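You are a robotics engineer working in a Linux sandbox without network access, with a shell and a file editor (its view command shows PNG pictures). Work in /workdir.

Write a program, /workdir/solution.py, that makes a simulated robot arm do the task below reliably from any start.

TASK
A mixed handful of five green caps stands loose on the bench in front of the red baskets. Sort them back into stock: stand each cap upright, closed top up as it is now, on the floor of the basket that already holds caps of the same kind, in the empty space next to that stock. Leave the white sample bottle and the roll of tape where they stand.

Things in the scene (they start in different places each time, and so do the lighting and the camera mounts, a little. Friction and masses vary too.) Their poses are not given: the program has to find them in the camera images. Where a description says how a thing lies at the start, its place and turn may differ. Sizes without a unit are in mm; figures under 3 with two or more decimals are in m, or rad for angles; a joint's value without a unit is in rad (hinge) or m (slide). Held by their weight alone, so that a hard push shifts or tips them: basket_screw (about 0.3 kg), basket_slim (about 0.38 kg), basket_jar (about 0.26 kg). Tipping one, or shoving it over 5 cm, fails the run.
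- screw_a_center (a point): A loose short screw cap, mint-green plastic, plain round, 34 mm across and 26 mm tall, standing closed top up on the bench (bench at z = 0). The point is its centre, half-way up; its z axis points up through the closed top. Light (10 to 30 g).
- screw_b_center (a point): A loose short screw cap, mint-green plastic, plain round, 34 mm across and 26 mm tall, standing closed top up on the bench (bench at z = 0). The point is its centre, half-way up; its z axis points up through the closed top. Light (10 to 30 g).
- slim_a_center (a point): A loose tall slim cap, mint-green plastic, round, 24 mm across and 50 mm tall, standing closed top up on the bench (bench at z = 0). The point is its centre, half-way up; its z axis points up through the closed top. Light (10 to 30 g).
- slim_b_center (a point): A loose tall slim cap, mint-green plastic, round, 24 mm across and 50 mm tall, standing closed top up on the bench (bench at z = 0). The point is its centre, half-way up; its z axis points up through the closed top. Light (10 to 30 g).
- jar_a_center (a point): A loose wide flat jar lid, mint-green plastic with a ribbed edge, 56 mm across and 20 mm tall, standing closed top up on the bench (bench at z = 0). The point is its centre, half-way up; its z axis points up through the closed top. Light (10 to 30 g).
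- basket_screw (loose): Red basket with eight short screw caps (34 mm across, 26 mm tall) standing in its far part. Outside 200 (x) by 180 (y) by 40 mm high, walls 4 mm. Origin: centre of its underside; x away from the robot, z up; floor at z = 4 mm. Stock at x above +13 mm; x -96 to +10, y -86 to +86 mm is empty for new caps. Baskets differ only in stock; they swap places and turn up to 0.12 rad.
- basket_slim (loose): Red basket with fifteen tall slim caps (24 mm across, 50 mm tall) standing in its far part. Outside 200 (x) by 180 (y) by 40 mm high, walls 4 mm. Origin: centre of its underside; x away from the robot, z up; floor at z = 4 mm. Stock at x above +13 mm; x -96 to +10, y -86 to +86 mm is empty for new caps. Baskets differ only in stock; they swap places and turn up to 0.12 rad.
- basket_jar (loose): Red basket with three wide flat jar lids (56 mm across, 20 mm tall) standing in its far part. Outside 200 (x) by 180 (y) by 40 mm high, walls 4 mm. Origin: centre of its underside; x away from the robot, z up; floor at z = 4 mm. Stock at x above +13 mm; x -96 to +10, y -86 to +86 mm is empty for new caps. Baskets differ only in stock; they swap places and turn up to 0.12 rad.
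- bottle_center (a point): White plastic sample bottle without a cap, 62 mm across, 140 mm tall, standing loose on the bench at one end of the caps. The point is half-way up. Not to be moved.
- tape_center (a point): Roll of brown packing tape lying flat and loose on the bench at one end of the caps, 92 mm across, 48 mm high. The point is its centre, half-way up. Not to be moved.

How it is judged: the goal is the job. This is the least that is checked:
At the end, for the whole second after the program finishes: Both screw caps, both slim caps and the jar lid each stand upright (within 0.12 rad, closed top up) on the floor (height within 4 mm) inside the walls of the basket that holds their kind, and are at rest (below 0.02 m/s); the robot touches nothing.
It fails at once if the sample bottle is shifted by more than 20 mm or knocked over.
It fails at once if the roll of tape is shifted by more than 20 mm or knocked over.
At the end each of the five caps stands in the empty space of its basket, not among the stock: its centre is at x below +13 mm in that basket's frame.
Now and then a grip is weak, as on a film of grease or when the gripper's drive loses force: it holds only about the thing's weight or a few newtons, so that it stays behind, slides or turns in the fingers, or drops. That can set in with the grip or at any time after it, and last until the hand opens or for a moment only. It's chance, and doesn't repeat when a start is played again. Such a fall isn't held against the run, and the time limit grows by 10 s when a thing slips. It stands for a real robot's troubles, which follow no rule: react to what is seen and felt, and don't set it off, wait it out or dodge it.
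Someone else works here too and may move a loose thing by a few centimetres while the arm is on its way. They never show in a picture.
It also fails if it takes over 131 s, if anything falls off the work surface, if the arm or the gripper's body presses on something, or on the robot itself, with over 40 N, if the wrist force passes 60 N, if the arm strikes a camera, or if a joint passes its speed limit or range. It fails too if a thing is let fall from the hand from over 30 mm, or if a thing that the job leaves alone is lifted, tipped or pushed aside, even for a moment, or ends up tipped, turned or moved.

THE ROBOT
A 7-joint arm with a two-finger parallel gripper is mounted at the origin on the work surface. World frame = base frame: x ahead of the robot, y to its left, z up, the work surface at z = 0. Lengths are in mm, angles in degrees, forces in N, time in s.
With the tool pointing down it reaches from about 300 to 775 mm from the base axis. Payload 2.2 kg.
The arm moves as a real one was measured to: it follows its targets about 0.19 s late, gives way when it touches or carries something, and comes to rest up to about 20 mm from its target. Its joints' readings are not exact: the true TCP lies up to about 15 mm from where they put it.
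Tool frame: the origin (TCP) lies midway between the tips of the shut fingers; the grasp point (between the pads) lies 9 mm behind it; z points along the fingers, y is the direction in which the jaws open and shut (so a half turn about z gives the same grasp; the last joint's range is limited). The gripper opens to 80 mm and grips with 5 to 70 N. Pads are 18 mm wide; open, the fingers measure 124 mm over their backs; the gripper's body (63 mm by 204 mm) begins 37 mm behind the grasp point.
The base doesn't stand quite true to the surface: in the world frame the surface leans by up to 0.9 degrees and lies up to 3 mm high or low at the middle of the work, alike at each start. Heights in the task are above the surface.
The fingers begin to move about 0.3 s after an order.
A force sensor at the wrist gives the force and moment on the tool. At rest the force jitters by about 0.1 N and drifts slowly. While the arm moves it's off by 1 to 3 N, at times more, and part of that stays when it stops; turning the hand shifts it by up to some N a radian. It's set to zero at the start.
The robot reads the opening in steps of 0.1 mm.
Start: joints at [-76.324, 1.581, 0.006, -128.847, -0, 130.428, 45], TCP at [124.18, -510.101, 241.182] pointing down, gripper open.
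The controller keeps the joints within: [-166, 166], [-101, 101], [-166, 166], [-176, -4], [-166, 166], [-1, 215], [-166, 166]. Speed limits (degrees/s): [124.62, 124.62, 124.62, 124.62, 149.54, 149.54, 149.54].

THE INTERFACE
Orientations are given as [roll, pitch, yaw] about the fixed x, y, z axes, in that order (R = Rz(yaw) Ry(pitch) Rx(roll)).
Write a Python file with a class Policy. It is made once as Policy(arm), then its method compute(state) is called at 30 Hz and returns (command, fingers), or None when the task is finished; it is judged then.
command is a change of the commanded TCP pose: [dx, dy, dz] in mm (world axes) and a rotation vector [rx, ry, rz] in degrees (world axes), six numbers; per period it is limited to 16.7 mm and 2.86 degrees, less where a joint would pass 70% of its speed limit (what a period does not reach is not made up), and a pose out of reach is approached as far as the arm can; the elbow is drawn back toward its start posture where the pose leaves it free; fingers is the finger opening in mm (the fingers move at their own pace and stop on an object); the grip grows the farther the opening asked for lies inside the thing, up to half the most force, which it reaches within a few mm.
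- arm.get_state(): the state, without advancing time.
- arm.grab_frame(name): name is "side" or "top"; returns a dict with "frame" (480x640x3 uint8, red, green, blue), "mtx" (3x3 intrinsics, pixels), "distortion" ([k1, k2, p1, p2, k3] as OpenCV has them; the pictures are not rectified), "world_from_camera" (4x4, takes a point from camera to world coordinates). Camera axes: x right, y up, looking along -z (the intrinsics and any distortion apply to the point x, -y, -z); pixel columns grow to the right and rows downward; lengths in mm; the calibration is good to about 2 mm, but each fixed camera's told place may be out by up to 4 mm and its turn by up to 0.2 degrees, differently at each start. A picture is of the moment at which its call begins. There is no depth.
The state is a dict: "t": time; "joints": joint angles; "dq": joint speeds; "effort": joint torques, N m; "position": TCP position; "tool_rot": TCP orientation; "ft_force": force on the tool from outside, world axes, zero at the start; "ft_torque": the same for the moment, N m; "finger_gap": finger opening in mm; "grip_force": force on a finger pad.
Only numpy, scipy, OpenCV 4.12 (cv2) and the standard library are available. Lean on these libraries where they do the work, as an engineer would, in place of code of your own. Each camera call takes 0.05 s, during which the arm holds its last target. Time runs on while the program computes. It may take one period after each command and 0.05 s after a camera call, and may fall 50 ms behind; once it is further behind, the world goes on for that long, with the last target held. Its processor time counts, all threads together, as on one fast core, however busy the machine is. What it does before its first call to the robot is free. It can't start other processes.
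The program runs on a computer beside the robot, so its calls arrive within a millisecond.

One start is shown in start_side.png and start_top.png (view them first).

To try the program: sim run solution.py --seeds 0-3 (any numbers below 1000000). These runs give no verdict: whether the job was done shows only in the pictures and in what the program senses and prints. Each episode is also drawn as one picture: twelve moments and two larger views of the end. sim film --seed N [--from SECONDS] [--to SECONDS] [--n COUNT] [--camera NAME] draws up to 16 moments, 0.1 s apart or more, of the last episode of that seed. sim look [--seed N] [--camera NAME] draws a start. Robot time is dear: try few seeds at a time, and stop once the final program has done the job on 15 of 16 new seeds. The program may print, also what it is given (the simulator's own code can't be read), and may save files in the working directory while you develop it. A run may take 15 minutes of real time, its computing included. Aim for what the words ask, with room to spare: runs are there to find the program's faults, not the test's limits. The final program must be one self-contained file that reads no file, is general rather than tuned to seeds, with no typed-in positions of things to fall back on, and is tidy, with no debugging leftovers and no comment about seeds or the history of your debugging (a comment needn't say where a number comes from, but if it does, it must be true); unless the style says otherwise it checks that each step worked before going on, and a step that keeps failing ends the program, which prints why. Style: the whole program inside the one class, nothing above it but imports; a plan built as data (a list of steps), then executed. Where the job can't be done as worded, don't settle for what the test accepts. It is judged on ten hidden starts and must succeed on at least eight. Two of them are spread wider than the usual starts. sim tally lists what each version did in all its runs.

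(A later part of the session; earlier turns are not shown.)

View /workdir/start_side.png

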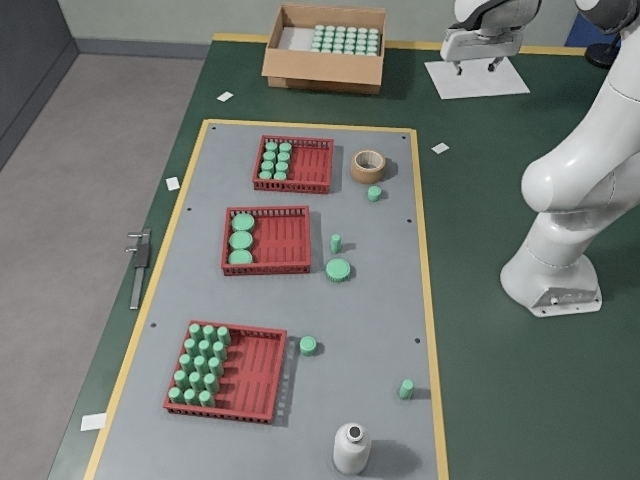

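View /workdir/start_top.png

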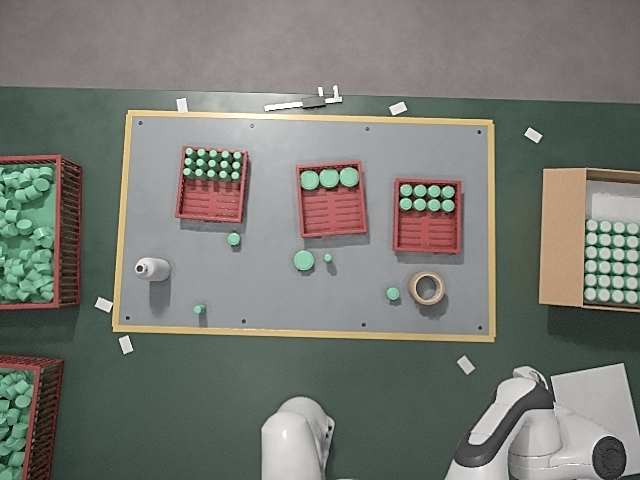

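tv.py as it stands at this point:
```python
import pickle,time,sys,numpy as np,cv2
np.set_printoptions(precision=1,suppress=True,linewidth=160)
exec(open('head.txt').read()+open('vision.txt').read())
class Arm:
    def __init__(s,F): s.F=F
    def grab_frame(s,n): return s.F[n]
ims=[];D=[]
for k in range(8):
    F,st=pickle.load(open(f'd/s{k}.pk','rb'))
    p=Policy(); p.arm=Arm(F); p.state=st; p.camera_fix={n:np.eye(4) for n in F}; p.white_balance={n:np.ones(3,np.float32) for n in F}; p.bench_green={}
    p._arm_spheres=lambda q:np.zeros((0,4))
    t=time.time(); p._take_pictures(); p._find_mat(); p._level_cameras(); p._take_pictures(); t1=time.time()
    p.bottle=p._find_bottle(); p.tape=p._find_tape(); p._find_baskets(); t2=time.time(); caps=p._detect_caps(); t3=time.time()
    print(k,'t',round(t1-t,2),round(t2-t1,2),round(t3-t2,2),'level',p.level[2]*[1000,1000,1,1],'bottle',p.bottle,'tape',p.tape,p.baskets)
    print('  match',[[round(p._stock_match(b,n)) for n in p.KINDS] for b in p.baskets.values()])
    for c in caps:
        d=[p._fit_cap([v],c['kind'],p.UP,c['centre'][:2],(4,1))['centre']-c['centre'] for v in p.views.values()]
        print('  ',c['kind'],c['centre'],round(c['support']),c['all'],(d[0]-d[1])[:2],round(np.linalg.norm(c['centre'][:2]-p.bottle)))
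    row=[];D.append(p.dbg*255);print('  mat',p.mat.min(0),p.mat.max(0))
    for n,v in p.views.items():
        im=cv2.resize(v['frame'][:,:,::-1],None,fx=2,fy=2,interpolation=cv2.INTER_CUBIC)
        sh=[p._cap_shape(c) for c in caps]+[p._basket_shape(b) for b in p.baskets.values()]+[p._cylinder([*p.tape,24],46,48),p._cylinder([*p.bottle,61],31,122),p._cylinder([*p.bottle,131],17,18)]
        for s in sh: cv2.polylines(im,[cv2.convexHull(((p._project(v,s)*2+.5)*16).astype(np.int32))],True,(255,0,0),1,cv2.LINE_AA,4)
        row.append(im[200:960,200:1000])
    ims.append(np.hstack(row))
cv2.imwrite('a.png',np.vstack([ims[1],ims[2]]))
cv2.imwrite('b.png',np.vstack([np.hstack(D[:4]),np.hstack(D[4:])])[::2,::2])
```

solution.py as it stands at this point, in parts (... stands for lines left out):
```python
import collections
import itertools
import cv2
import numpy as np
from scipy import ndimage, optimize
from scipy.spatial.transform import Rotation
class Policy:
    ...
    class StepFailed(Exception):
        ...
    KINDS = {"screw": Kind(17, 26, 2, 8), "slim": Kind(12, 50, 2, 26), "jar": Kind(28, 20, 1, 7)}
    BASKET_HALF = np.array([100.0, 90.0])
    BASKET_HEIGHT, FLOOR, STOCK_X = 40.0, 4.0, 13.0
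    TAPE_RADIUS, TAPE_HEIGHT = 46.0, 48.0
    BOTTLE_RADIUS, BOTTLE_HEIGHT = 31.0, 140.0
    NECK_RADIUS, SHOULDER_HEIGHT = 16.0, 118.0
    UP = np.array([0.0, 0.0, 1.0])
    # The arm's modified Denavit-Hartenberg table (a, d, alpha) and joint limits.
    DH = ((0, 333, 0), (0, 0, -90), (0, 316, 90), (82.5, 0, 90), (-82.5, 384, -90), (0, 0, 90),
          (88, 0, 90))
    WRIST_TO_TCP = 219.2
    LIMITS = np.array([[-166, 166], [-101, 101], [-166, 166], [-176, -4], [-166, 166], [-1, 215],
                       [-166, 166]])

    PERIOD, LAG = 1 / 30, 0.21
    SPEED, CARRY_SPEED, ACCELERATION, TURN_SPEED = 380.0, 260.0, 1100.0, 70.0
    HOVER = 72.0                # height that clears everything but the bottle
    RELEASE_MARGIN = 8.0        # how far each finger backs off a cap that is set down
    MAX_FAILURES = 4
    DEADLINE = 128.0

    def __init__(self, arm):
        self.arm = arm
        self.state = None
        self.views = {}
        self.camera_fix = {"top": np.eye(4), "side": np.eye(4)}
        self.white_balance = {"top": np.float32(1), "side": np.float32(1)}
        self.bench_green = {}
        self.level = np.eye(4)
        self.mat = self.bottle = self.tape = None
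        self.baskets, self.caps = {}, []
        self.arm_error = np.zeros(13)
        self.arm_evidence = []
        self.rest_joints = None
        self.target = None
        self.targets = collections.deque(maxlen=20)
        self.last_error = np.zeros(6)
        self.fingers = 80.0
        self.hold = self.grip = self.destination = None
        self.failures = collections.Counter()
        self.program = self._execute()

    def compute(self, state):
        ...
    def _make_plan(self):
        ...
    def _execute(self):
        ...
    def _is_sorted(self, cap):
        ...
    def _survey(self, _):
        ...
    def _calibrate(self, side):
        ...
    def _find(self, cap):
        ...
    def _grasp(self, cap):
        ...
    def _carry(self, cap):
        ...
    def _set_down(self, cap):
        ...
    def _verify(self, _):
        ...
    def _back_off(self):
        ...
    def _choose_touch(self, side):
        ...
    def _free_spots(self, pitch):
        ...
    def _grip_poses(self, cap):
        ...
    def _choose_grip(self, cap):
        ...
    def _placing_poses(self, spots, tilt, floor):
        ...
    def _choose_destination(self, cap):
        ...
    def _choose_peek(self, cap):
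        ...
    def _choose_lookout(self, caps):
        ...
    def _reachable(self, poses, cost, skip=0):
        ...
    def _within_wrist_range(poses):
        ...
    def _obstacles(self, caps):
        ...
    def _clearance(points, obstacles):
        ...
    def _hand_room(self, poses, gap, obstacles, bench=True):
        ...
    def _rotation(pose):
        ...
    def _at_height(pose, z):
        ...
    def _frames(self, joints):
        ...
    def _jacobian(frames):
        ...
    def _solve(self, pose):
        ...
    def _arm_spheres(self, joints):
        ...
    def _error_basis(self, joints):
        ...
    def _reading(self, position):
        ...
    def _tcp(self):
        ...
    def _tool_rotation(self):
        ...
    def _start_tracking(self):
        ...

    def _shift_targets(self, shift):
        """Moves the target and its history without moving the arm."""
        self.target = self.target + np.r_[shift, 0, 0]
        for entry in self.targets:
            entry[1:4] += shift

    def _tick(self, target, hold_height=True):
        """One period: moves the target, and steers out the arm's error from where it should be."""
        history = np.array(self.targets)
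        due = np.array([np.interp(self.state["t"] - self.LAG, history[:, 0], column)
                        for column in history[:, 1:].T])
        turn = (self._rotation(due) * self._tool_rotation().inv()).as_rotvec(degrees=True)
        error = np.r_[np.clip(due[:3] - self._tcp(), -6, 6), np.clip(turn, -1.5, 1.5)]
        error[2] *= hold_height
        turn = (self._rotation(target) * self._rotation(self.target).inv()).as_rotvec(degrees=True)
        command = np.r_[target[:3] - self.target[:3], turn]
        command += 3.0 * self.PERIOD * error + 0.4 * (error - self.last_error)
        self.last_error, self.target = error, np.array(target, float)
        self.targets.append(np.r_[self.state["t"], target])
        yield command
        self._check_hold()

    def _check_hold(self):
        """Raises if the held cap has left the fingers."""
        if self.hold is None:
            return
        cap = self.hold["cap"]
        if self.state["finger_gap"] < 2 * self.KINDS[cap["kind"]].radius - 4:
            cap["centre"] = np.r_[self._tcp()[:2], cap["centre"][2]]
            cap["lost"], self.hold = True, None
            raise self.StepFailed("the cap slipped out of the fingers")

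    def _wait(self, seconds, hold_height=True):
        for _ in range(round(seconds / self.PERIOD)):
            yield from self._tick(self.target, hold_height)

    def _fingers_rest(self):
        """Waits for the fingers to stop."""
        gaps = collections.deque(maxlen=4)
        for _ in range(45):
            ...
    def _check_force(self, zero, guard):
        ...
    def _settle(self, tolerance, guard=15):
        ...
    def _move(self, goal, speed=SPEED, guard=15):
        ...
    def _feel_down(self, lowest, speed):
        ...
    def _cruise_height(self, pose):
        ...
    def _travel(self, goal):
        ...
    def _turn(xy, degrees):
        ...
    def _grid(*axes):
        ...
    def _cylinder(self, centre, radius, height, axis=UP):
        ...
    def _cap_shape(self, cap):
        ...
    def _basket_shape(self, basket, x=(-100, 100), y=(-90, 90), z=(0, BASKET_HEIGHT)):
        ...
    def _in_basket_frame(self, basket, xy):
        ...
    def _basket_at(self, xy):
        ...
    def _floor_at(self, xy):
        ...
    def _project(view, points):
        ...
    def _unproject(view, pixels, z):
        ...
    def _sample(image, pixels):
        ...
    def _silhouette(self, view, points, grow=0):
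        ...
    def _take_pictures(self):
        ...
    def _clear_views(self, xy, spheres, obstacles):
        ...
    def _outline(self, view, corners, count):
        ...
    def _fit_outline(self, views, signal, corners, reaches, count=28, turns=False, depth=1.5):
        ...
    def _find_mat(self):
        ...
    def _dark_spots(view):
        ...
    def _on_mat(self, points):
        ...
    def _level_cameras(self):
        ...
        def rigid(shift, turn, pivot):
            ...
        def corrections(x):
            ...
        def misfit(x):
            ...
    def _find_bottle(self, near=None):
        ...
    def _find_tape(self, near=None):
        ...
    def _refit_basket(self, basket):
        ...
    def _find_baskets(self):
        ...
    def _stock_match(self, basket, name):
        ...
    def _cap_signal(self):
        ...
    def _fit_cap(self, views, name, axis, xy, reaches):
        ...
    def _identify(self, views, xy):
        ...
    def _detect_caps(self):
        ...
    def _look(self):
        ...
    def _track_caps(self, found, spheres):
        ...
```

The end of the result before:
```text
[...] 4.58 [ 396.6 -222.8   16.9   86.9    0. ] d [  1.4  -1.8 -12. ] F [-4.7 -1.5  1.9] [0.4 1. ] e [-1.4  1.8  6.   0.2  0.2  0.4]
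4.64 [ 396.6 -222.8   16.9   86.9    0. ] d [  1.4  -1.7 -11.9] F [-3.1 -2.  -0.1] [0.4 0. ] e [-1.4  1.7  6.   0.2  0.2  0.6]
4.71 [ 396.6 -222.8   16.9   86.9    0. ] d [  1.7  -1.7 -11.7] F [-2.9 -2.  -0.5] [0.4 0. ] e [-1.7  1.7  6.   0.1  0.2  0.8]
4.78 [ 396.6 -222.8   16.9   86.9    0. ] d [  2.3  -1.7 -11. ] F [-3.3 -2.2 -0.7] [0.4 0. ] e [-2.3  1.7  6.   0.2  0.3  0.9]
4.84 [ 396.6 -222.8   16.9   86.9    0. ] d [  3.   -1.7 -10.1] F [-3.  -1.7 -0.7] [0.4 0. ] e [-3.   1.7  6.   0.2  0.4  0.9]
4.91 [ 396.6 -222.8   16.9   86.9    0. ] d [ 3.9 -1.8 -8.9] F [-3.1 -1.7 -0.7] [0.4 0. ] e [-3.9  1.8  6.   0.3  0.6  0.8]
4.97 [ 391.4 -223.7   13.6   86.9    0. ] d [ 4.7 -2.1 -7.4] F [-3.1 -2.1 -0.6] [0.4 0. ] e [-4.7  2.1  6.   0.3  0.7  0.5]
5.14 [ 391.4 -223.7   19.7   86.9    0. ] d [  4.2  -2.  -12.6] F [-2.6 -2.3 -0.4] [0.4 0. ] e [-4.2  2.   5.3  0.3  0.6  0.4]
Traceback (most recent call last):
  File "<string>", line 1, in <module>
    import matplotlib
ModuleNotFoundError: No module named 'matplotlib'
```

```bash
cd /workdir; cat > ident.py <<'E'
import pickle,numpy as np,cv2
from scipy.spatial.transform import Rotation as R
from scipy import optimize
np.set_printoptions(precision=3,suppress=True,linewidth=190)
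exec(open('solution.py').read()); p=Policy(None)
L=pickle.load(open('d/r404_35.pk','rb'))[0]
t=L[:,0];Q=L[:,14:21];C=L[:,27:33]
q0=np.array([-76.324,1.581,0.006,-128.847,0,130.428,45])
def targets(k,qs):
    q=qs.copy();T=p._frames(q)[7].copy();out=[]
    for c in C:
        T[:3,3]+=c[:3];T[:3,:3]=R.from_rotvec(c[3:],degrees=True).as_matrix()@T[:3,:3]
        for i in range(3):
            F=p._frames(q);J=p._jacobian(F);e=np.r_[T[:3,3]-F[7,:3,3],np.degrees(cv2.Rodrigues(T[:3,:3]@F[7,:3,:3].T)[0][:,0])]
            Ji=np.linalg.pinv(J);q=q+Ji@e
            if i==0:q+=k*(np.eye(7)-Ji@J)@(q0-q)
        out.append(q.copy())
    return np.array(out)
best=None
for k in(0.003,0.01,0.03,0.06,0.1,0.15,0.25,.5):
    T=targets(k,q0); e=np.array([np.interp(t-.2,t,T[:,j])-Q[:,j] for j in range(7)]).T
    print(k,e.std(0),e.mean(0))
    if best is None or e.std(0).sum()<best[0]: best=(e.std(0).sum(),T)
T=best[1]; pickle.dump((t,T,Q),open('d/id.pk','wb'))
V=np.gradient(Q,t,axis=0);A=np.gradient(V,t,axis=0)
for j in range(7):
    m=abs(V[:,j])>1.
    X=np.c_[V[:,j],A[:,j],np.sign(V[:,j]),np.ones(len(t))][m];y=(T[:,j]-Q[:,j])[m]
    c=np.linalg.lstsq(X,y,rcond=None)[0];print(j+1,c,(y-X@c).std(),'stuck range',np.percentile((T[:,j]-Q[:,j])[abs(V[:,j])<.1],[3,97]))
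E
python3 ident.py
```

```text
0.003 [14.161  4.086 13.598  2.423 12.776  3.383  9.309] [-29.93    3.211  28.285   0.397 -27.369  -3.158  18.403]
0.01 [14.445  3.877 13.753  2.425 12.589  3.2    9.657] [-31.417   3.504  29.408   0.5   -29.07   -3.295  19.679]
0.03 [14.373  3.973 13.336  2.448 13.81   2.999 10.913] [-32.427   3.835  30.071   0.644 -30.617  -3.529  20.856]
0.06 [14.316  4.037 13.143  2.464 14.264  2.921 11.308] [-32.679   3.936  30.23    0.69  -31.031  -3.611  21.171]
0.1 [14.264  4.075 13.025  2.472 14.407  2.896 11.423] [-32.732   3.976  30.251   0.706 -31.182  -3.645  21.285]
0.15 [14.228  4.092 12.953  2.475 14.459  2.887 11.463] [-32.739   3.996  30.242   0.714 -31.257  -3.661  21.341]
0.25 [14.19   4.097 12.888  2.476 14.483  2.883 11.48 ] [-32.73    4.01   30.221   0.72  -31.317  -3.672  21.385]
0.5 [14.155  4.092 12.833  2.474 14.491  2.882 11.483] [-32.717   4.017  30.199   0.723 -31.358  -3.678  21.415]
1 [  0.42   -0.017  -0.603 -30.107] 14.661234287078049 stuck range [-57.82   -6.719]
2 [0.292 0.034 0.913 3.212] 3.609428497193644 stuck range [-1.332  9.845]
3 [-0.046  0.01  -0.947 28.474] 15.015259325734624 stuck range [ 3.246 54.848]
4 [0.279 0.034 0.915 0.405] 1.337676141263363 stuck range [-2.299  3.075]
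5 [  0.158   0.024  -0.692 -25.36 ] 13.328227041202165 stuck range [-49.377   0.036]
6 [ 0.156  0.019  2.156 -2.884] 3.153580483094021 stuck range [-9.689  1.343]
7 [ 0.269  0.025  1.516 15.911] 9.177595057306595 stuck range [ 3.597 36.057]
```

```bash
cd /workdir; python3 - <<'E'
s=open('ident.py').read()
s=s.replace("(q0-q)","((q0-q)*W)").replace("for k in(0.003,0.01,0.03,0.06,0.1,0.15,0.25,.5):","for k,W in[(k,np.array(W)) for W in([0,1,1,1,1,1,1],[0,1,1,1,1,1,0],[0,0,1,0,0,0,0]) for k in(0.003,0.01,0.03,0.1,0.3)]:").replace("print(k,e","print(k,W,e")
s+="\nprint(np.c_[t,Q][::60].round(1))"
open('ident.py','w').write(s)
E
python3 ident.py
```

```text
0.003 [0 1 1 1 1 1 1] [14.212  3.178 13.629  2.29  12.367  2.483  8.953] [-17.876   0.831  16.505  -0.3   -15.823  -1.137  10.804]
0.01 [0 1 1 1 1 1 1] [13.336  2.923 12.727  2.263 11.818  2.194  8.907] [-16.97    0.535  15.465  -0.366 -15.029  -0.879  10.362]
0.03 [0 1 1 1 1 1 1] [14.22   3.026 13.314  2.258 12.843  2.122  9.932] [-17.52    0.671  15.715  -0.313 -15.859  -0.934  11.056]
0.1 [0 1 1 1 1 1 1] [15.41   3.467 14.049  2.288 14.705  2.115 11.331] [-17.831   0.89   15.769  -0.244 -16.803  -1.053  11.786]
0.3 [0 1 1 1 1 1 1] [15.783  3.678 14.198  2.294 15.218  2.147 11.631] [-17.473   0.967  15.354  -0.217 -17.055  -1.111  11.972]
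0.003 [0 1 1 1 1 1 0] [10.118  2.324  9.777  2.148  9.12   1.635  6.53 ] [-5.917 -0.477  5.208 -0.693 -4.895 -0.123  3.387]
0.01 [0 1 1 1 1 1 0] [3.211 2.127 3.087 2.104 3.145 1.417 2.609] [-1.289 -0.975  1.062 -0.83  -1.009  0.239  0.64 ]
0.03 [0 1 1 1 1 1 0] [1.71  2.074 1.582 2.101 1.613 1.368 1.727] [ 0.047 -1.116 -0.009 -0.851 -0.002  0.316 -0.131]
0.1 [0 1 1 1 1 1 0] [4.408 2.039 4.041 2.109 3.83  1.347 3.126] [ 0.616 -1.142 -0.513 -0.866  0.126  0.342 -0.238]
0.3 [0 1 1 1 1 1 0] [5.753 2.044 5.334 2.104 4.842 1.354 3.894] [ 0.947 -1.14  -0.891 -0.877 -0.145  0.351 -0.032]
0.003 [0 0 1 0 0 0 0] [12.025  2.504 11.642  2.172 10.593  1.823  7.542] [-10.065  -0.131   9.128  -0.588  -8.656  -0.393   5.946]
0.01 [0 0 1 0 0 0 0] [6.065 2.156 5.929 2.11  5.709 1.465 4.181] [-1.475 -0.833  1.137 -0.789 -1.083  0.126  0.735]
0.03 [0 0 1 0 0 0 0] [3.62  2.094 3.275 2.118 2.883 1.436 2.391] [ 1.365 -1.113 -1.217 -0.795  1.126  0.236 -0.926]
0.1 [0 0 1 0 0 0 0] [7.385 2.07  6.498 2.258 7.042 1.781 5.29 ] [ 2.436 -1.195 -2.028 -0.701  1.912  0.105 -1.568]
0.3 [0 0 1 0 0 0 0] [8.5   2.06  7.36  2.327 8.681 1.971 6.456] [ 2.796 -1.205 -2.282 -0.658  2.289  0.03  -1.862]
1 [0.159 0.022 1.922 0.057] 1.0072156443522338 stuck range [-1.73   2.302]
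2 [ 0.236  0.036  1.427 -1.041] 0.9746517131436716 stuck range [-2.851  0.426]
3 [ 0.048  0.021  1.774 -0.293] 1.2687056115843784 stuck range [-1.681  1.885]
4 [ 0.273  0.034  0.822 -0.701] 0.8904337530506516 stuck range [-2.957  1.133]
5 [0.143 0.015 1.767 0.238] 1.2589967610293897 stuck range [-1.795  2.378]
6 [0.166 0.019 1.805 0.001] 0.7899868461650366 stuck range [-2.12   2.639]
7 [ 0.2    0.018  1.678 -0.217] 0.9694021256660148 stuck range [-2.372  2.384]
[[   0.   -76.3    1.9    0.  -128.8    0.   130.4   45. ]
 [   2.3  -55.6    3.1   10.8 -148.8    0.4  151.7  -37. ]
 [   4.3  -36.7   25.2    5.1 -142.9  -11.9  168.1  -62.7]
 [   6.4  -20.6    3.8   18.6 -160.     9.2  163.   -50.5]
 [   8.4  -12.6   19.1   11.9 -158.1    5.4  177.9  -45.4]
 [  10.5    0.2   21.    25.  -151.3   27.1  175.7  -40.2]
 [  12.6   -5.7   11.8   30.1 -152.5   22.5  168.   -36.4]
 [  14.9    2.5   10.8   11.3 -149.7   -6.7  160.   -25.3]
 [  16.9    9.7   19.1    4.  -148.6   -6.5  167.6  -25.3]
 [  18.9   11.3    9.4    3.2 -149.8   -2.3  159.4  -28.4]
 [  21.    28.4   39.8    6.3  -97.6   -6.4  137.2  -37.4]
 [  23.    31.2   43.1    3.1  -98.9   -3.4  141.9  -38.8]
 [  25.    14.1   18.1   -2.4 -134.6    2.   152.1  -64.9]
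 [  27.1   -8.2   15.2   -6.5 -141.9    4.4  157.   -93.6]
 [  29.1  -11.8   22.4   -2.9 -140.6    3.9  163.1  -93.2]
 [  31.1    2.8   15.6    3.6 -138.7   -2.2  154.7  -66.7]
 [  33.2   25.    32.4    4.1 -110.1   -4.   142.2  -43.3]
 [  35.2   26.4   37.6    2.5 -109.7   -2.8  147.2  -44.2]
 [  37.3   31.8    8.    -5.3 -140.8    1.4  149.2   -3.6]
 [  39.3   29.3   17.4   -2.7 -138.     2.5  155.4   -5.3]
 [  41.3   28.1   27.5   -1.4 -135.7    2.3  163.2   -5.4]
 [  43.3   21.9   21.8   -5.4 -130.3    3.5  152.2    0.1]
 [  45.4   10.1   40.1   -6.1  -99.5    6.1  138.8   15.8]
 [  47.4    7.2   45.6   -2.9  -98.1    3.4  143.6   17.4]
 [  49.5    0.4   15.8   -1.6 -138.7    1.4  154.5   11.7]
 [  51.5    3.4   29.    -0.7 -133.5    0.6  162.3   17.4]
 [  53.5    3.1   28.    -0.4 -134.2    0.6  162.3   17.2]
 [  55.6   16.4   42.2   -8.5  -96.9    8.5  138.5   94.7]
 [  57.6   12.7   45.    -4.4  -98.1    5.2  142.7   95.2]
 [  59.6    9.4   37.    -2.3 -100.4    1.5  136.8   93.1]
 [  61.8  -36.5   21.6    2.2 -127.6   -0.9  148.3  -34.6]
 [  63.8  -35.2   28.6    1.  -127.    -1.2  155.5  -33.3]
 [  65.8  -35.    32.7    0.8 -124.5   -1.2  157.3  -33.3]
 [  67.8  -15.3   36.1   -0.5 -106.2    0.8  142.2    8.8]
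 [  69.9  -11.9   43.4   -0.9  -98.8    1.1  141.5   16.6]
 [  71.9  -12.    43.9   -0.8  -96.5    1.1  141.5   16.6]]
```

```bash
cd /workdir; python3 - <<'E'
s=open('ident.py').read()
s=s.replace("        for i in range(3):","        qp=q.copy()\n        for i in range(3):").replace("        out.append(q.copy())","""        r=np.max(abs(q-qp)/(np.array([124.62]*4+[149.54]*3)*.7/30))
        if r>1: q=qp+(q-qp)/r; T=p._frames(q)[7].copy(); N.append(len(out))
        out.append(q.copy())""").replace("best=None","best=None;N=[]")
s=s.replace("([0,1,1,1,1,1,1],[0,1,1,1,1,1,0],[0,0,1,0,0,0,0]) for k in(0.003,0.01,0.03,0.1,0.3)","([0,1,1,1,1,1,0],[0,0,1,0,1,0,0],[0,1,1,1,0,0,0]) for k in(0.015,.02,0.025,.033)").replace("print(np.c_[t,Q][::60].round(1))","print(t[sorted(set(N))]);m=np.abs(V).max(1)<.3;print(np.c_[t,T-Q][m][::10].round(1))")
open('ident.py','w').write(s)
E
python3 ident.py
```

```text
0.015 [0 1 1 1 1 1 0] [1.387 2.095 1.32  2.094 1.486 1.392 1.616] [-0.58  -1.04   0.531 -0.837 -0.508  0.286  0.442]
0.02 [0 1 1 1 1 1 0] [0.834 2.082 0.789 2.094 0.969 1.381 1.42 ] [-0.235 -1.073  0.265 -0.84  -0.252  0.303  0.271]
0.025 [0 1 1 1 1 1 0] [1.228 2.073 1.14  2.094 1.223 1.374 1.53 ] [-0.02  -1.09   0.102 -0.84  -0.1    0.312  0.176]
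0.033 [0 1 1 1 1 1 0] [1.971 2.062 1.817 2.095 1.829 1.368 1.832] [ 0.194 -1.105 -0.059 -0.84   0.037  0.321  0.094]
0.015 [0 0 1 0 1 0 0] [1.751 2.096 1.655 2.096 1.75  1.392 1.742] [-0.663 -1.029  0.588 -0.839 -0.546  0.282  0.465]
0.02 [0 0 1 0 1 0 0] [1.093 2.082 0.983 2.095 1.168 1.381 1.516] [-0.372 -1.061  0.365 -0.845 -0.341  0.304  0.331]
0.025 [0 0 1 0 1 0 0] [1.289 2.072 1.136 2.094 1.319 1.374 1.607] [-0.194 -1.078  0.233 -0.848 -0.229  0.316  0.265]
0.033 [0 0 1 0 1 0 0] [1.949 2.06  1.741 2.095 1.906 1.368 1.92 ] [-0.012 -1.092  0.096 -0.851 -0.136  0.329  0.221]
0.015 [0 1 1 1 0 0 0] [2.628 2.111 2.55  2.094 2.472 1.419 2.066] [-0.056 -1.013 -0.    -0.821 -0.053  0.247  0.103]
0.02 [0 1 1 1 0 0 0] [2.514 2.098 2.349 2.096 1.966 1.416 1.829] [ 0.646 -1.07  -0.566 -0.814  0.479  0.26  -0.281]
0.025 [0 1 1 1 0 0 0] [3.372 2.091 3.08  2.109 2.646 1.428 2.286] [ 1.138 -1.097 -0.936 -0.819  0.88   0.29  -0.536]
0.033 [0 1 1 1 0 0 0] [4.692 2.087 4.248 2.146 3.951 1.482 3.213] [ 1.709 -1.115 -1.327 -0.852  1.392  0.373 -0.783]
1 [ 0.185  0.023  0.61  -0.312] 0.697949830086554 stuck range [-1.346  1.221]
2 [ 0.236  0.036  1.442 -0.991] 0.974055847784763 stuck range [-2.839  0.474]
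3 [0.16  0.019 0.727 0.293] 0.6238240828823567 stuck range [-0.95   1.319]
4 [ 0.273  0.034  0.816 -0.689] 0.885149666747273 stuck range [-2.877  1.111]
5 [ 0.183  0.015  1.108 -0.205] 0.5156343032169527 stuck range [-1.64   1.047]
6 [ 0.168  0.019  1.8   -0.007] 0.8047242428160696 stuck range [-2.088  2.635]
7 [0.204 0.019 1.397 0.181] 0.7120634663231855 stuck range [-1.447  2.142]
[12.675 12.708 59.725 59.758 59.792 59.992 60.025 60.058 60.092 60.125 60.158 60.192 60.225 60.258 60.292 60.325 60.358 60.392 60.425 60.458 60.492 60.525 72.342 72.375]
[[ 0.  -0.  -0.4  0.  -0.2 -0.   0.2  0. ]
 [26.1 -0.  -0.3  0.2 -0.1 -0.2  1.5  0.5]
 [40.6 -1.  -1.7  0.7 -1.4 -0.4  1.  -1. ]
 [41.9 -1.  -2.1  0.8 -2.1 -0.7  1.3 -0.1]
 [42.2 -1.  -2.2  0.8 -2.2 -0.8  1.2  0.2]
 [53.  -1.1 -2.1  0.9 -2.1 -0.   0.7 -1.1]
 [53.4 -1.1 -2.1  0.9 -2.  -0.   0.6 -1.1]
 [64.4  1.1 -1.2 -0.9 -0.9 -0.2  0.7  1.5]
 [64.8  1.1 -1.9 -0.9 -1.5 -0.1  0.5  1.4]
 [66.   1.1 -2.3 -0.8 -2.   0.3 -0.2  1. ]
 [68.5 -0.3 -2.   0.4 -1.2  0.7 -1.5 -0.1]
 [70.8 -0.9  0.2  0.9 -0.  -0.1  0.7 -0.9]
 [71.5 -0.8 -1.4  0.8 -0.8 -0.4  0.  -0.7]]
```

```bash
cd /workdir; cat > id2.py <<'E'
import pickle,numpy as np,cv2
from scipy import optimize
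np.set_printoptions(precision=3,suppress=True,linewidth=190)
t,T,Q=pickle.load(open('d/id.pk','rb'))
dt=1/120; tt=np.arange(0,t[-1],dt); idx=np.clip(np.searchsorted(t,tt)-1,0,None)
def sim(P,j):
    # P: (6,n) delay,tau,inertia,Fc,Fs,bias
    d,tau,I,Fc,Fs,b=P; q=np.full(len(d),Q[0,j]);v=q*0;out=np.zeros((len(tt),len(d)))
    U=np.interp(tt[:,None]-d,tt,T[idx,j])
    for k in range(len(tt)):
        f=U[k]-q-b; fr=Fc*(1+Fs*np.exp(-abs(v)/2))
        w=I*v+dt*f; v=np.sign(w)*np.maximum(abs(w)-dt*fr,0)/(I+dt*tau); q=q+v*dt; out[k]=q
    return out
res=[];img=np.full((1400,1800,3),255,np.uint8)
for j in range(7):
    y=np.interp(tt,t,Q[:,j])
    r=optimize.differential_evolution(lambda P:np.abs(sim(P,j)-y[:,None]).mean(0),[(0,.15),(.05,.35),(.001,.05),(0,2.5),(0,1),(-1.5,1.5)],vectorized=True,updating='deferred',maxiter=35,popsize=12,polish=False,seed=0)
    print(j+1,r.x,r.fun);res.append(r.x)
    s=sim(r.x[:,None],j)[:,0];u=np.interp(tt-.2,t,T[:,j]);m=(tt>36)&(tt<56)
    for z,c in((u-y,(0,0,0)),(u-s,(0,0,255)),(np.gradient(y,tt)/15,(0,200,0)),(y*0,(200,200,200))):
        cv2.polylines(img,[np.c_[(tt[m]-36)*90,100+200*j-25*z[m]].astype(np.int32)],False,c)
cv2.imwrite('a.png',img);pickle.dump(np.array(res),open('d/model.pk','wb'))
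E
python3 id2.py
```

View /workdir/a.png

```text
1 [ 0.04   0.142  0.018  0.678  0.322 -0.137] 0.37873649876465654
2 [ 0.104  0.158  0.012  1.281  0.019 -0.992] 0.27397013991137126
3 [0.087 0.1   0.002 0.563 0.555 0.079] 0.3652325813992424
4 [ 0.101  0.173  0.009  1.08   0.161 -0.804] 0.3061407693373047
5 [ 0.092  0.112  0.001  0.956  0.004 -0.037] 0.27711835615859565
6 [ 0.099  0.126  0.005  1.346  0.024 -0.122] 0.3083138687341512
7 [0.076 0.125 0.006 1.377 0.255 0.193] 0.30075711382228476
```

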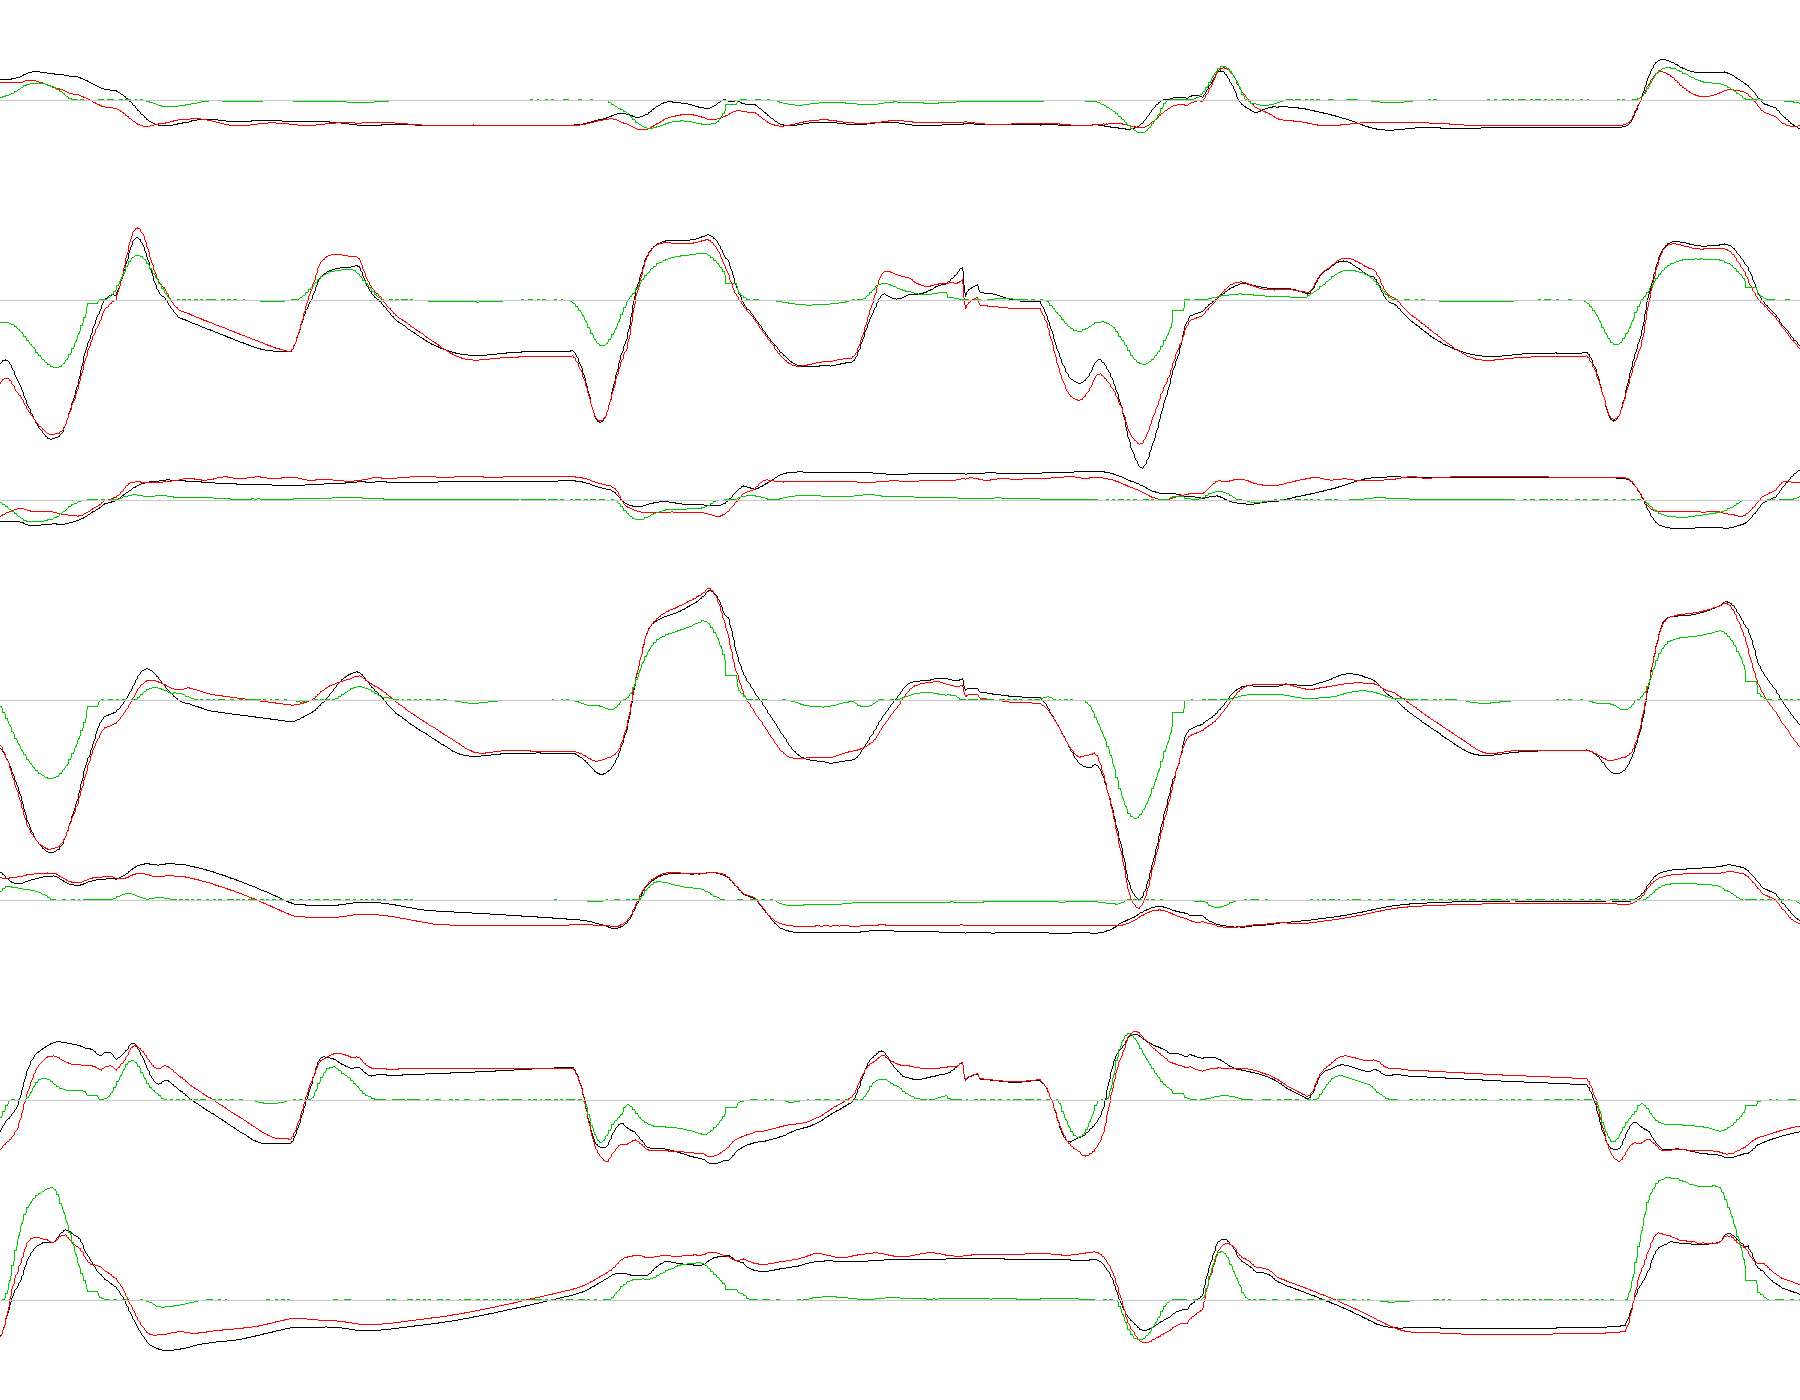

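```bash
cd /workdir; python3 - <<'E'
s=open('plan.txt').read()
a=s.index('    def _tick('); b=s.index('    def _check_hold')
s=s[:a]+'''    def _tick(self, target, hold_height=True):
        """One period: moves the target, and steers out the arm's error from where it should be."""
        history = np.array(self.targets)
        due = np.array([np.interp(self.state["t"] - self.LAG * SP, history[:, 0], column).mean()
                        for column in history[:, 1:].T])
        turn = (self._rotation(due) * self._tool_rotation().inv()).as_rotvec(degrees=True)
        error = np.r_[np.clip(due[:3] - self._tcp(), -CL, CL), np.clip(turn, -1, 1)]
        error[2] *= hold_height
        turn = (self._rotation(target) * self._rotation(self.target).inv()).as_rotvec(degrees=True)
        step, correction = np.r_[target[:3] - self.target[:3], turn], KI * self.PERIOD * error
        lead = self._friction_lead(step, correction) + KP * error
        command, self.lead = step + correction + lead - self.lead, lead
        self.target = np.array(target, float)
        self.targets.append(np.r_[self.state["t"], target])
        self.last_error = error
        yield command
        self._check_hold()

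    def _friction_lead(self, step, correction):
        """How far the command must run ahead of the target to overcome the joints' friction."""
        joints = np.array(self.state["joints"])
        jacobian = self._jacobian(self._frames(joints))
        inverse = np.linalg.pinv(jacobian)
        elbow = (np.eye(7) - inverse @ jacobian) @ (self.ELBOW_PULL * (self.rest_joints - joints))
        motion = inverse @ (step + correction) + elbow
        self.sense = np.clip(self.sense + np.clip(motion / WID, -RATE, RATE), -1, 1)
        return jacobian @ (FG * self.FRICTION * self.sense + self.EXTRA_LAG / self.PERIOD * (inverse @ step))

'''+s[b:]
open('plan.txt','w').write(s)
h=open('head.txt').read()
h=h.replace("    PERIOD, LAG = 1 / 30, 0.21\n",'''    # Fitted to a recorded run, per joint: the dead band that friction makes (degrees), the lag
    # beyond LAG (s), and the share of the way to the start posture that is gone each period.
    FRICTION = np.array([0.7, 1.25, 0.6, 1.1, 0.95, 1.35, 1.4])
    EXTRA_LAG = np.array([0.0, 0.06, 0.0, 0.07, 0.0, 0.02, 0.0])
    ELBOW_PULL = np.array([0.0, 0.02, 0.02, 0.02, 0.02, 0.02, 0.0])
    PERIOD, LAG = 1 / 30, 0.2
''').replace("        self.last_error = np.zeros(6)\n","        self.lead, self.sense = np.zeros(6), np.zeros(7)\n")
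open('head.txt','w').write(h)
E
cat > fake.py <<'E'
import pickle,numpy as np,cv2
from scipy.spatial.transform import Rotation as R
np.set_printoptions(precision=1,suppress=True,linewidth=190)
M=pickle.load(open('d/model.pk','rb')).T
q0=np.array([-76.324,1.581,0.006,-128.847,0,130.428,45]);W=np.array([0,1,1,1,1,1,0])
class Plant:
    def __init__(s,p,fs=1): s.p=p;s.q=q0.copy();s.qc=q0+M[5];s.v=np.zeros(7);s.T=p._frames(s.qc)[7];s.t=0;s.H=[s.qc.copy()]*30;s.fs=fs
    def state(s):
        F=s.p._frames(s.q)[7]
        return dict(t=s.t,joints=s.q.copy(),position=F[:3,3].copy(),tool_rot=R.from_matrix(F[:3,:3]).as_euler('xyz',degrees=True),ft_force=np.zeros(3),finger_gap=50)
    def step(s,c):
        p=s.p;c=c.copy();c[:3]/=max(1,np.linalg.norm(c[:3])/16.7);c[3:]/=max(1,np.linalg.norm(c[3:])/2.86)
        T=s.T;T[:3,3]+=c[:3];T[:3,:3]=R.from_rotvec(c[3:],degrees=True).as_matrix()@T[:3,:3];q=s.qc
        for i in range(2):
            F=p._frames(q);J=p._jacobian(F);e=np.r_[T[:3,3]-F[7,:3,3],np.degrees(cv2.Rodrigues(T[:3,:3]@F[7,:3,:3].T)[0][:,0])]
            Ji=np.linalg.pinv(J);q=q+Ji@e
            if i==0:q+=.02*(np.eye(7)-Ji@J)@((q0-q)*W)
        q=np.clip(q,*p.LIMITS.T)
        r=np.max(abs(q-s.qc)/(np.array([124.62]*4+[149.54]*3)*.7/30))
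        s.qc=s.qc+(q-s.qc)/max(r,1);s.T=p._frames(s.qc)[7]
        d,tau,I,Fc,Fs,b=M;dt=1/120
        for k in range(4):
            s.H.append(s.qc);u=np.array([s.H[-1-int(d[j]*120)][j] for j in range(7)])
            w=I*s.v+dt*(u-s.q-b);s.v=np.sign(w)*np.maximum(abs(w)-dt*s.fs*Fc*(1+Fs*np.exp(-abs(s.v)/2)),0)/(I+dt*tau);s.q=s.q+s.v*dt
        s.t+=1/30
def test(fs=1,**kw):
    g=dict(SP=np.array([1.]),CL=4,KI=2.5,KP=.3,WID=.05,RATE=.6,FG=.85);g.update(kw)
    exec(open('head.txt').read()+open('plan.txt').read()+open('vision.txt').read(),g)
    p=g['Policy'](None);pl=Plant(p,fs);p.state=pl.state();p._start_tracking();E=[];S=[];Z=[]
    def run(gen,rec=None):
        t0=pl.t
        try:
            for c in gen:
                pl.step(c);p.state=pl.state()
                if rec is not None: rec.append(p._tcp()-p.target[:3])
        except p.StepFailed: pass
        return pl.t-t0
    for x,y,yaw in[(400,-200,90),(650,50,30),(330,100,75),(560,330,120),(450,0,0),(600,-320,-20)]:
        run(p._move(np.array([x,y,72,yaw,0.])));r=[];a=run(p._settle(2.5));run(p._move(np.array([x,y,8,yaw,0.]),90),r);b=run(p._settle(1.5),r);run(p._wait(.5),r)
        r2=[];run(p._move(np.array([x,y,72,yaw,0.]),150),r2)
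        r=np.array(r);E.append(np.hypot(*r[:,:2].T).max());Z.append([r[:,2].min(),np.hypot(*np.array(r2)[:,:2].T).max()]);S.append((a,b))
    print(fs,kw,'xy',np.array(E),'zmin/up',np.array(Z).min(0)[0].round(1),np.array(Z).max(0)[1].round(1),'settle',np.mean(S,0).round(2).tolist())
if __name__=='__main__':
    test(FG=0,KI=3,KP=.4,CL=6)
    for kw in[{},dict(FG=1),dict(FG=.7),dict(KI=1.5),dict(KI=1.5,KP=0),dict(KP=.6),dict(WID=.15),dict(WID=.02),dict(RATE=1),dict(SP=np.array([.5,.8,1.1,1.7])),dict(CL=2)]:
        test(**kw)
    test(.7);test(1.3)
E
python3 fake.py
```

```text
1 {'FG': 0, 'KI': 3, 'KP': 0.4, 'CL': 6} xy [10.5 11.6  4.  10.8 11.6  9.9] zmin/up -5.5 20.2 settle [1.31, 1.12]
1 {} xy [2.9 2.9 2.4 2.6 3.8 2.4] zmin/up -3.6 5.3 settle [0.75, 1.22]
1 {'FG': 1} xy [3.7 1.5 2.6 1.7 3.6 1.5] zmin/up -1.6 3.6 settle [0.63, 0.52]
1 {'FG': 0.7} xy [3.3 4.8 2.5 4.6 4.4 4.1] zmin/up -4.0 7.3 settle [0.92, 1.48]
1 {'KI': 1.5} xy [2.8 3.4 2.8 2.4 4.7 2.3] zmin/up -3.3 4.0 settle [0.89, 1.44]
1 {'KI': 1.5, 'KP': 0} xy [3.1 3.9 3.4 3.4 5.9 3.2] zmin/up -3.9 4.7 settle [1.11, 1.51]
1 {'KP': 0.6} xy [4.1 2.4 2.1 1.9 3.6 2. ] zmin/up -0.9 3.9 settle [0.57, 0.41]
1 {'WID': 0.15} xy [3.  2.9 2.8 2.5 3.9 2.4] zmin/up -3.8 3.4 settle [0.76, 1.13]
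1 {'WID': 0.02} xy [4.1 2.7 2.4 2.6 3.7 2.5] zmin/up -3.7 4.3 settle [0.68, 0.93]
1 {'RATE': 1} xy [3.  2.6 2.6 2.4 4.3 2.1] zmin/up -3.7 4.7 settle [0.73, 1.31]
1 {'SP': array([0.5, 0.8, 1.1, 1.7])} xy [3.8 1.9 4.6 1.7 3.8 5.4] zmin/up -2.1 4.9 settle [0.46, 0.81]
1 {'CL': 2} xy [3.4 3.4 2.4 3.  4.1 2.8] zmin/up -3.7 4.2 settle [0.99, 1.26]
0.7 {} xy [4.8 3.7 3.3 1.4 4.2 1. ] zmin/up -2.0 4.9 settle [0.77, 0.42]
1.3 {} xy [3.3 6.7 2.7 6.4 5.2 6.5] zmin/up -4.1 12.9 settle [1.07, 1.42]
```

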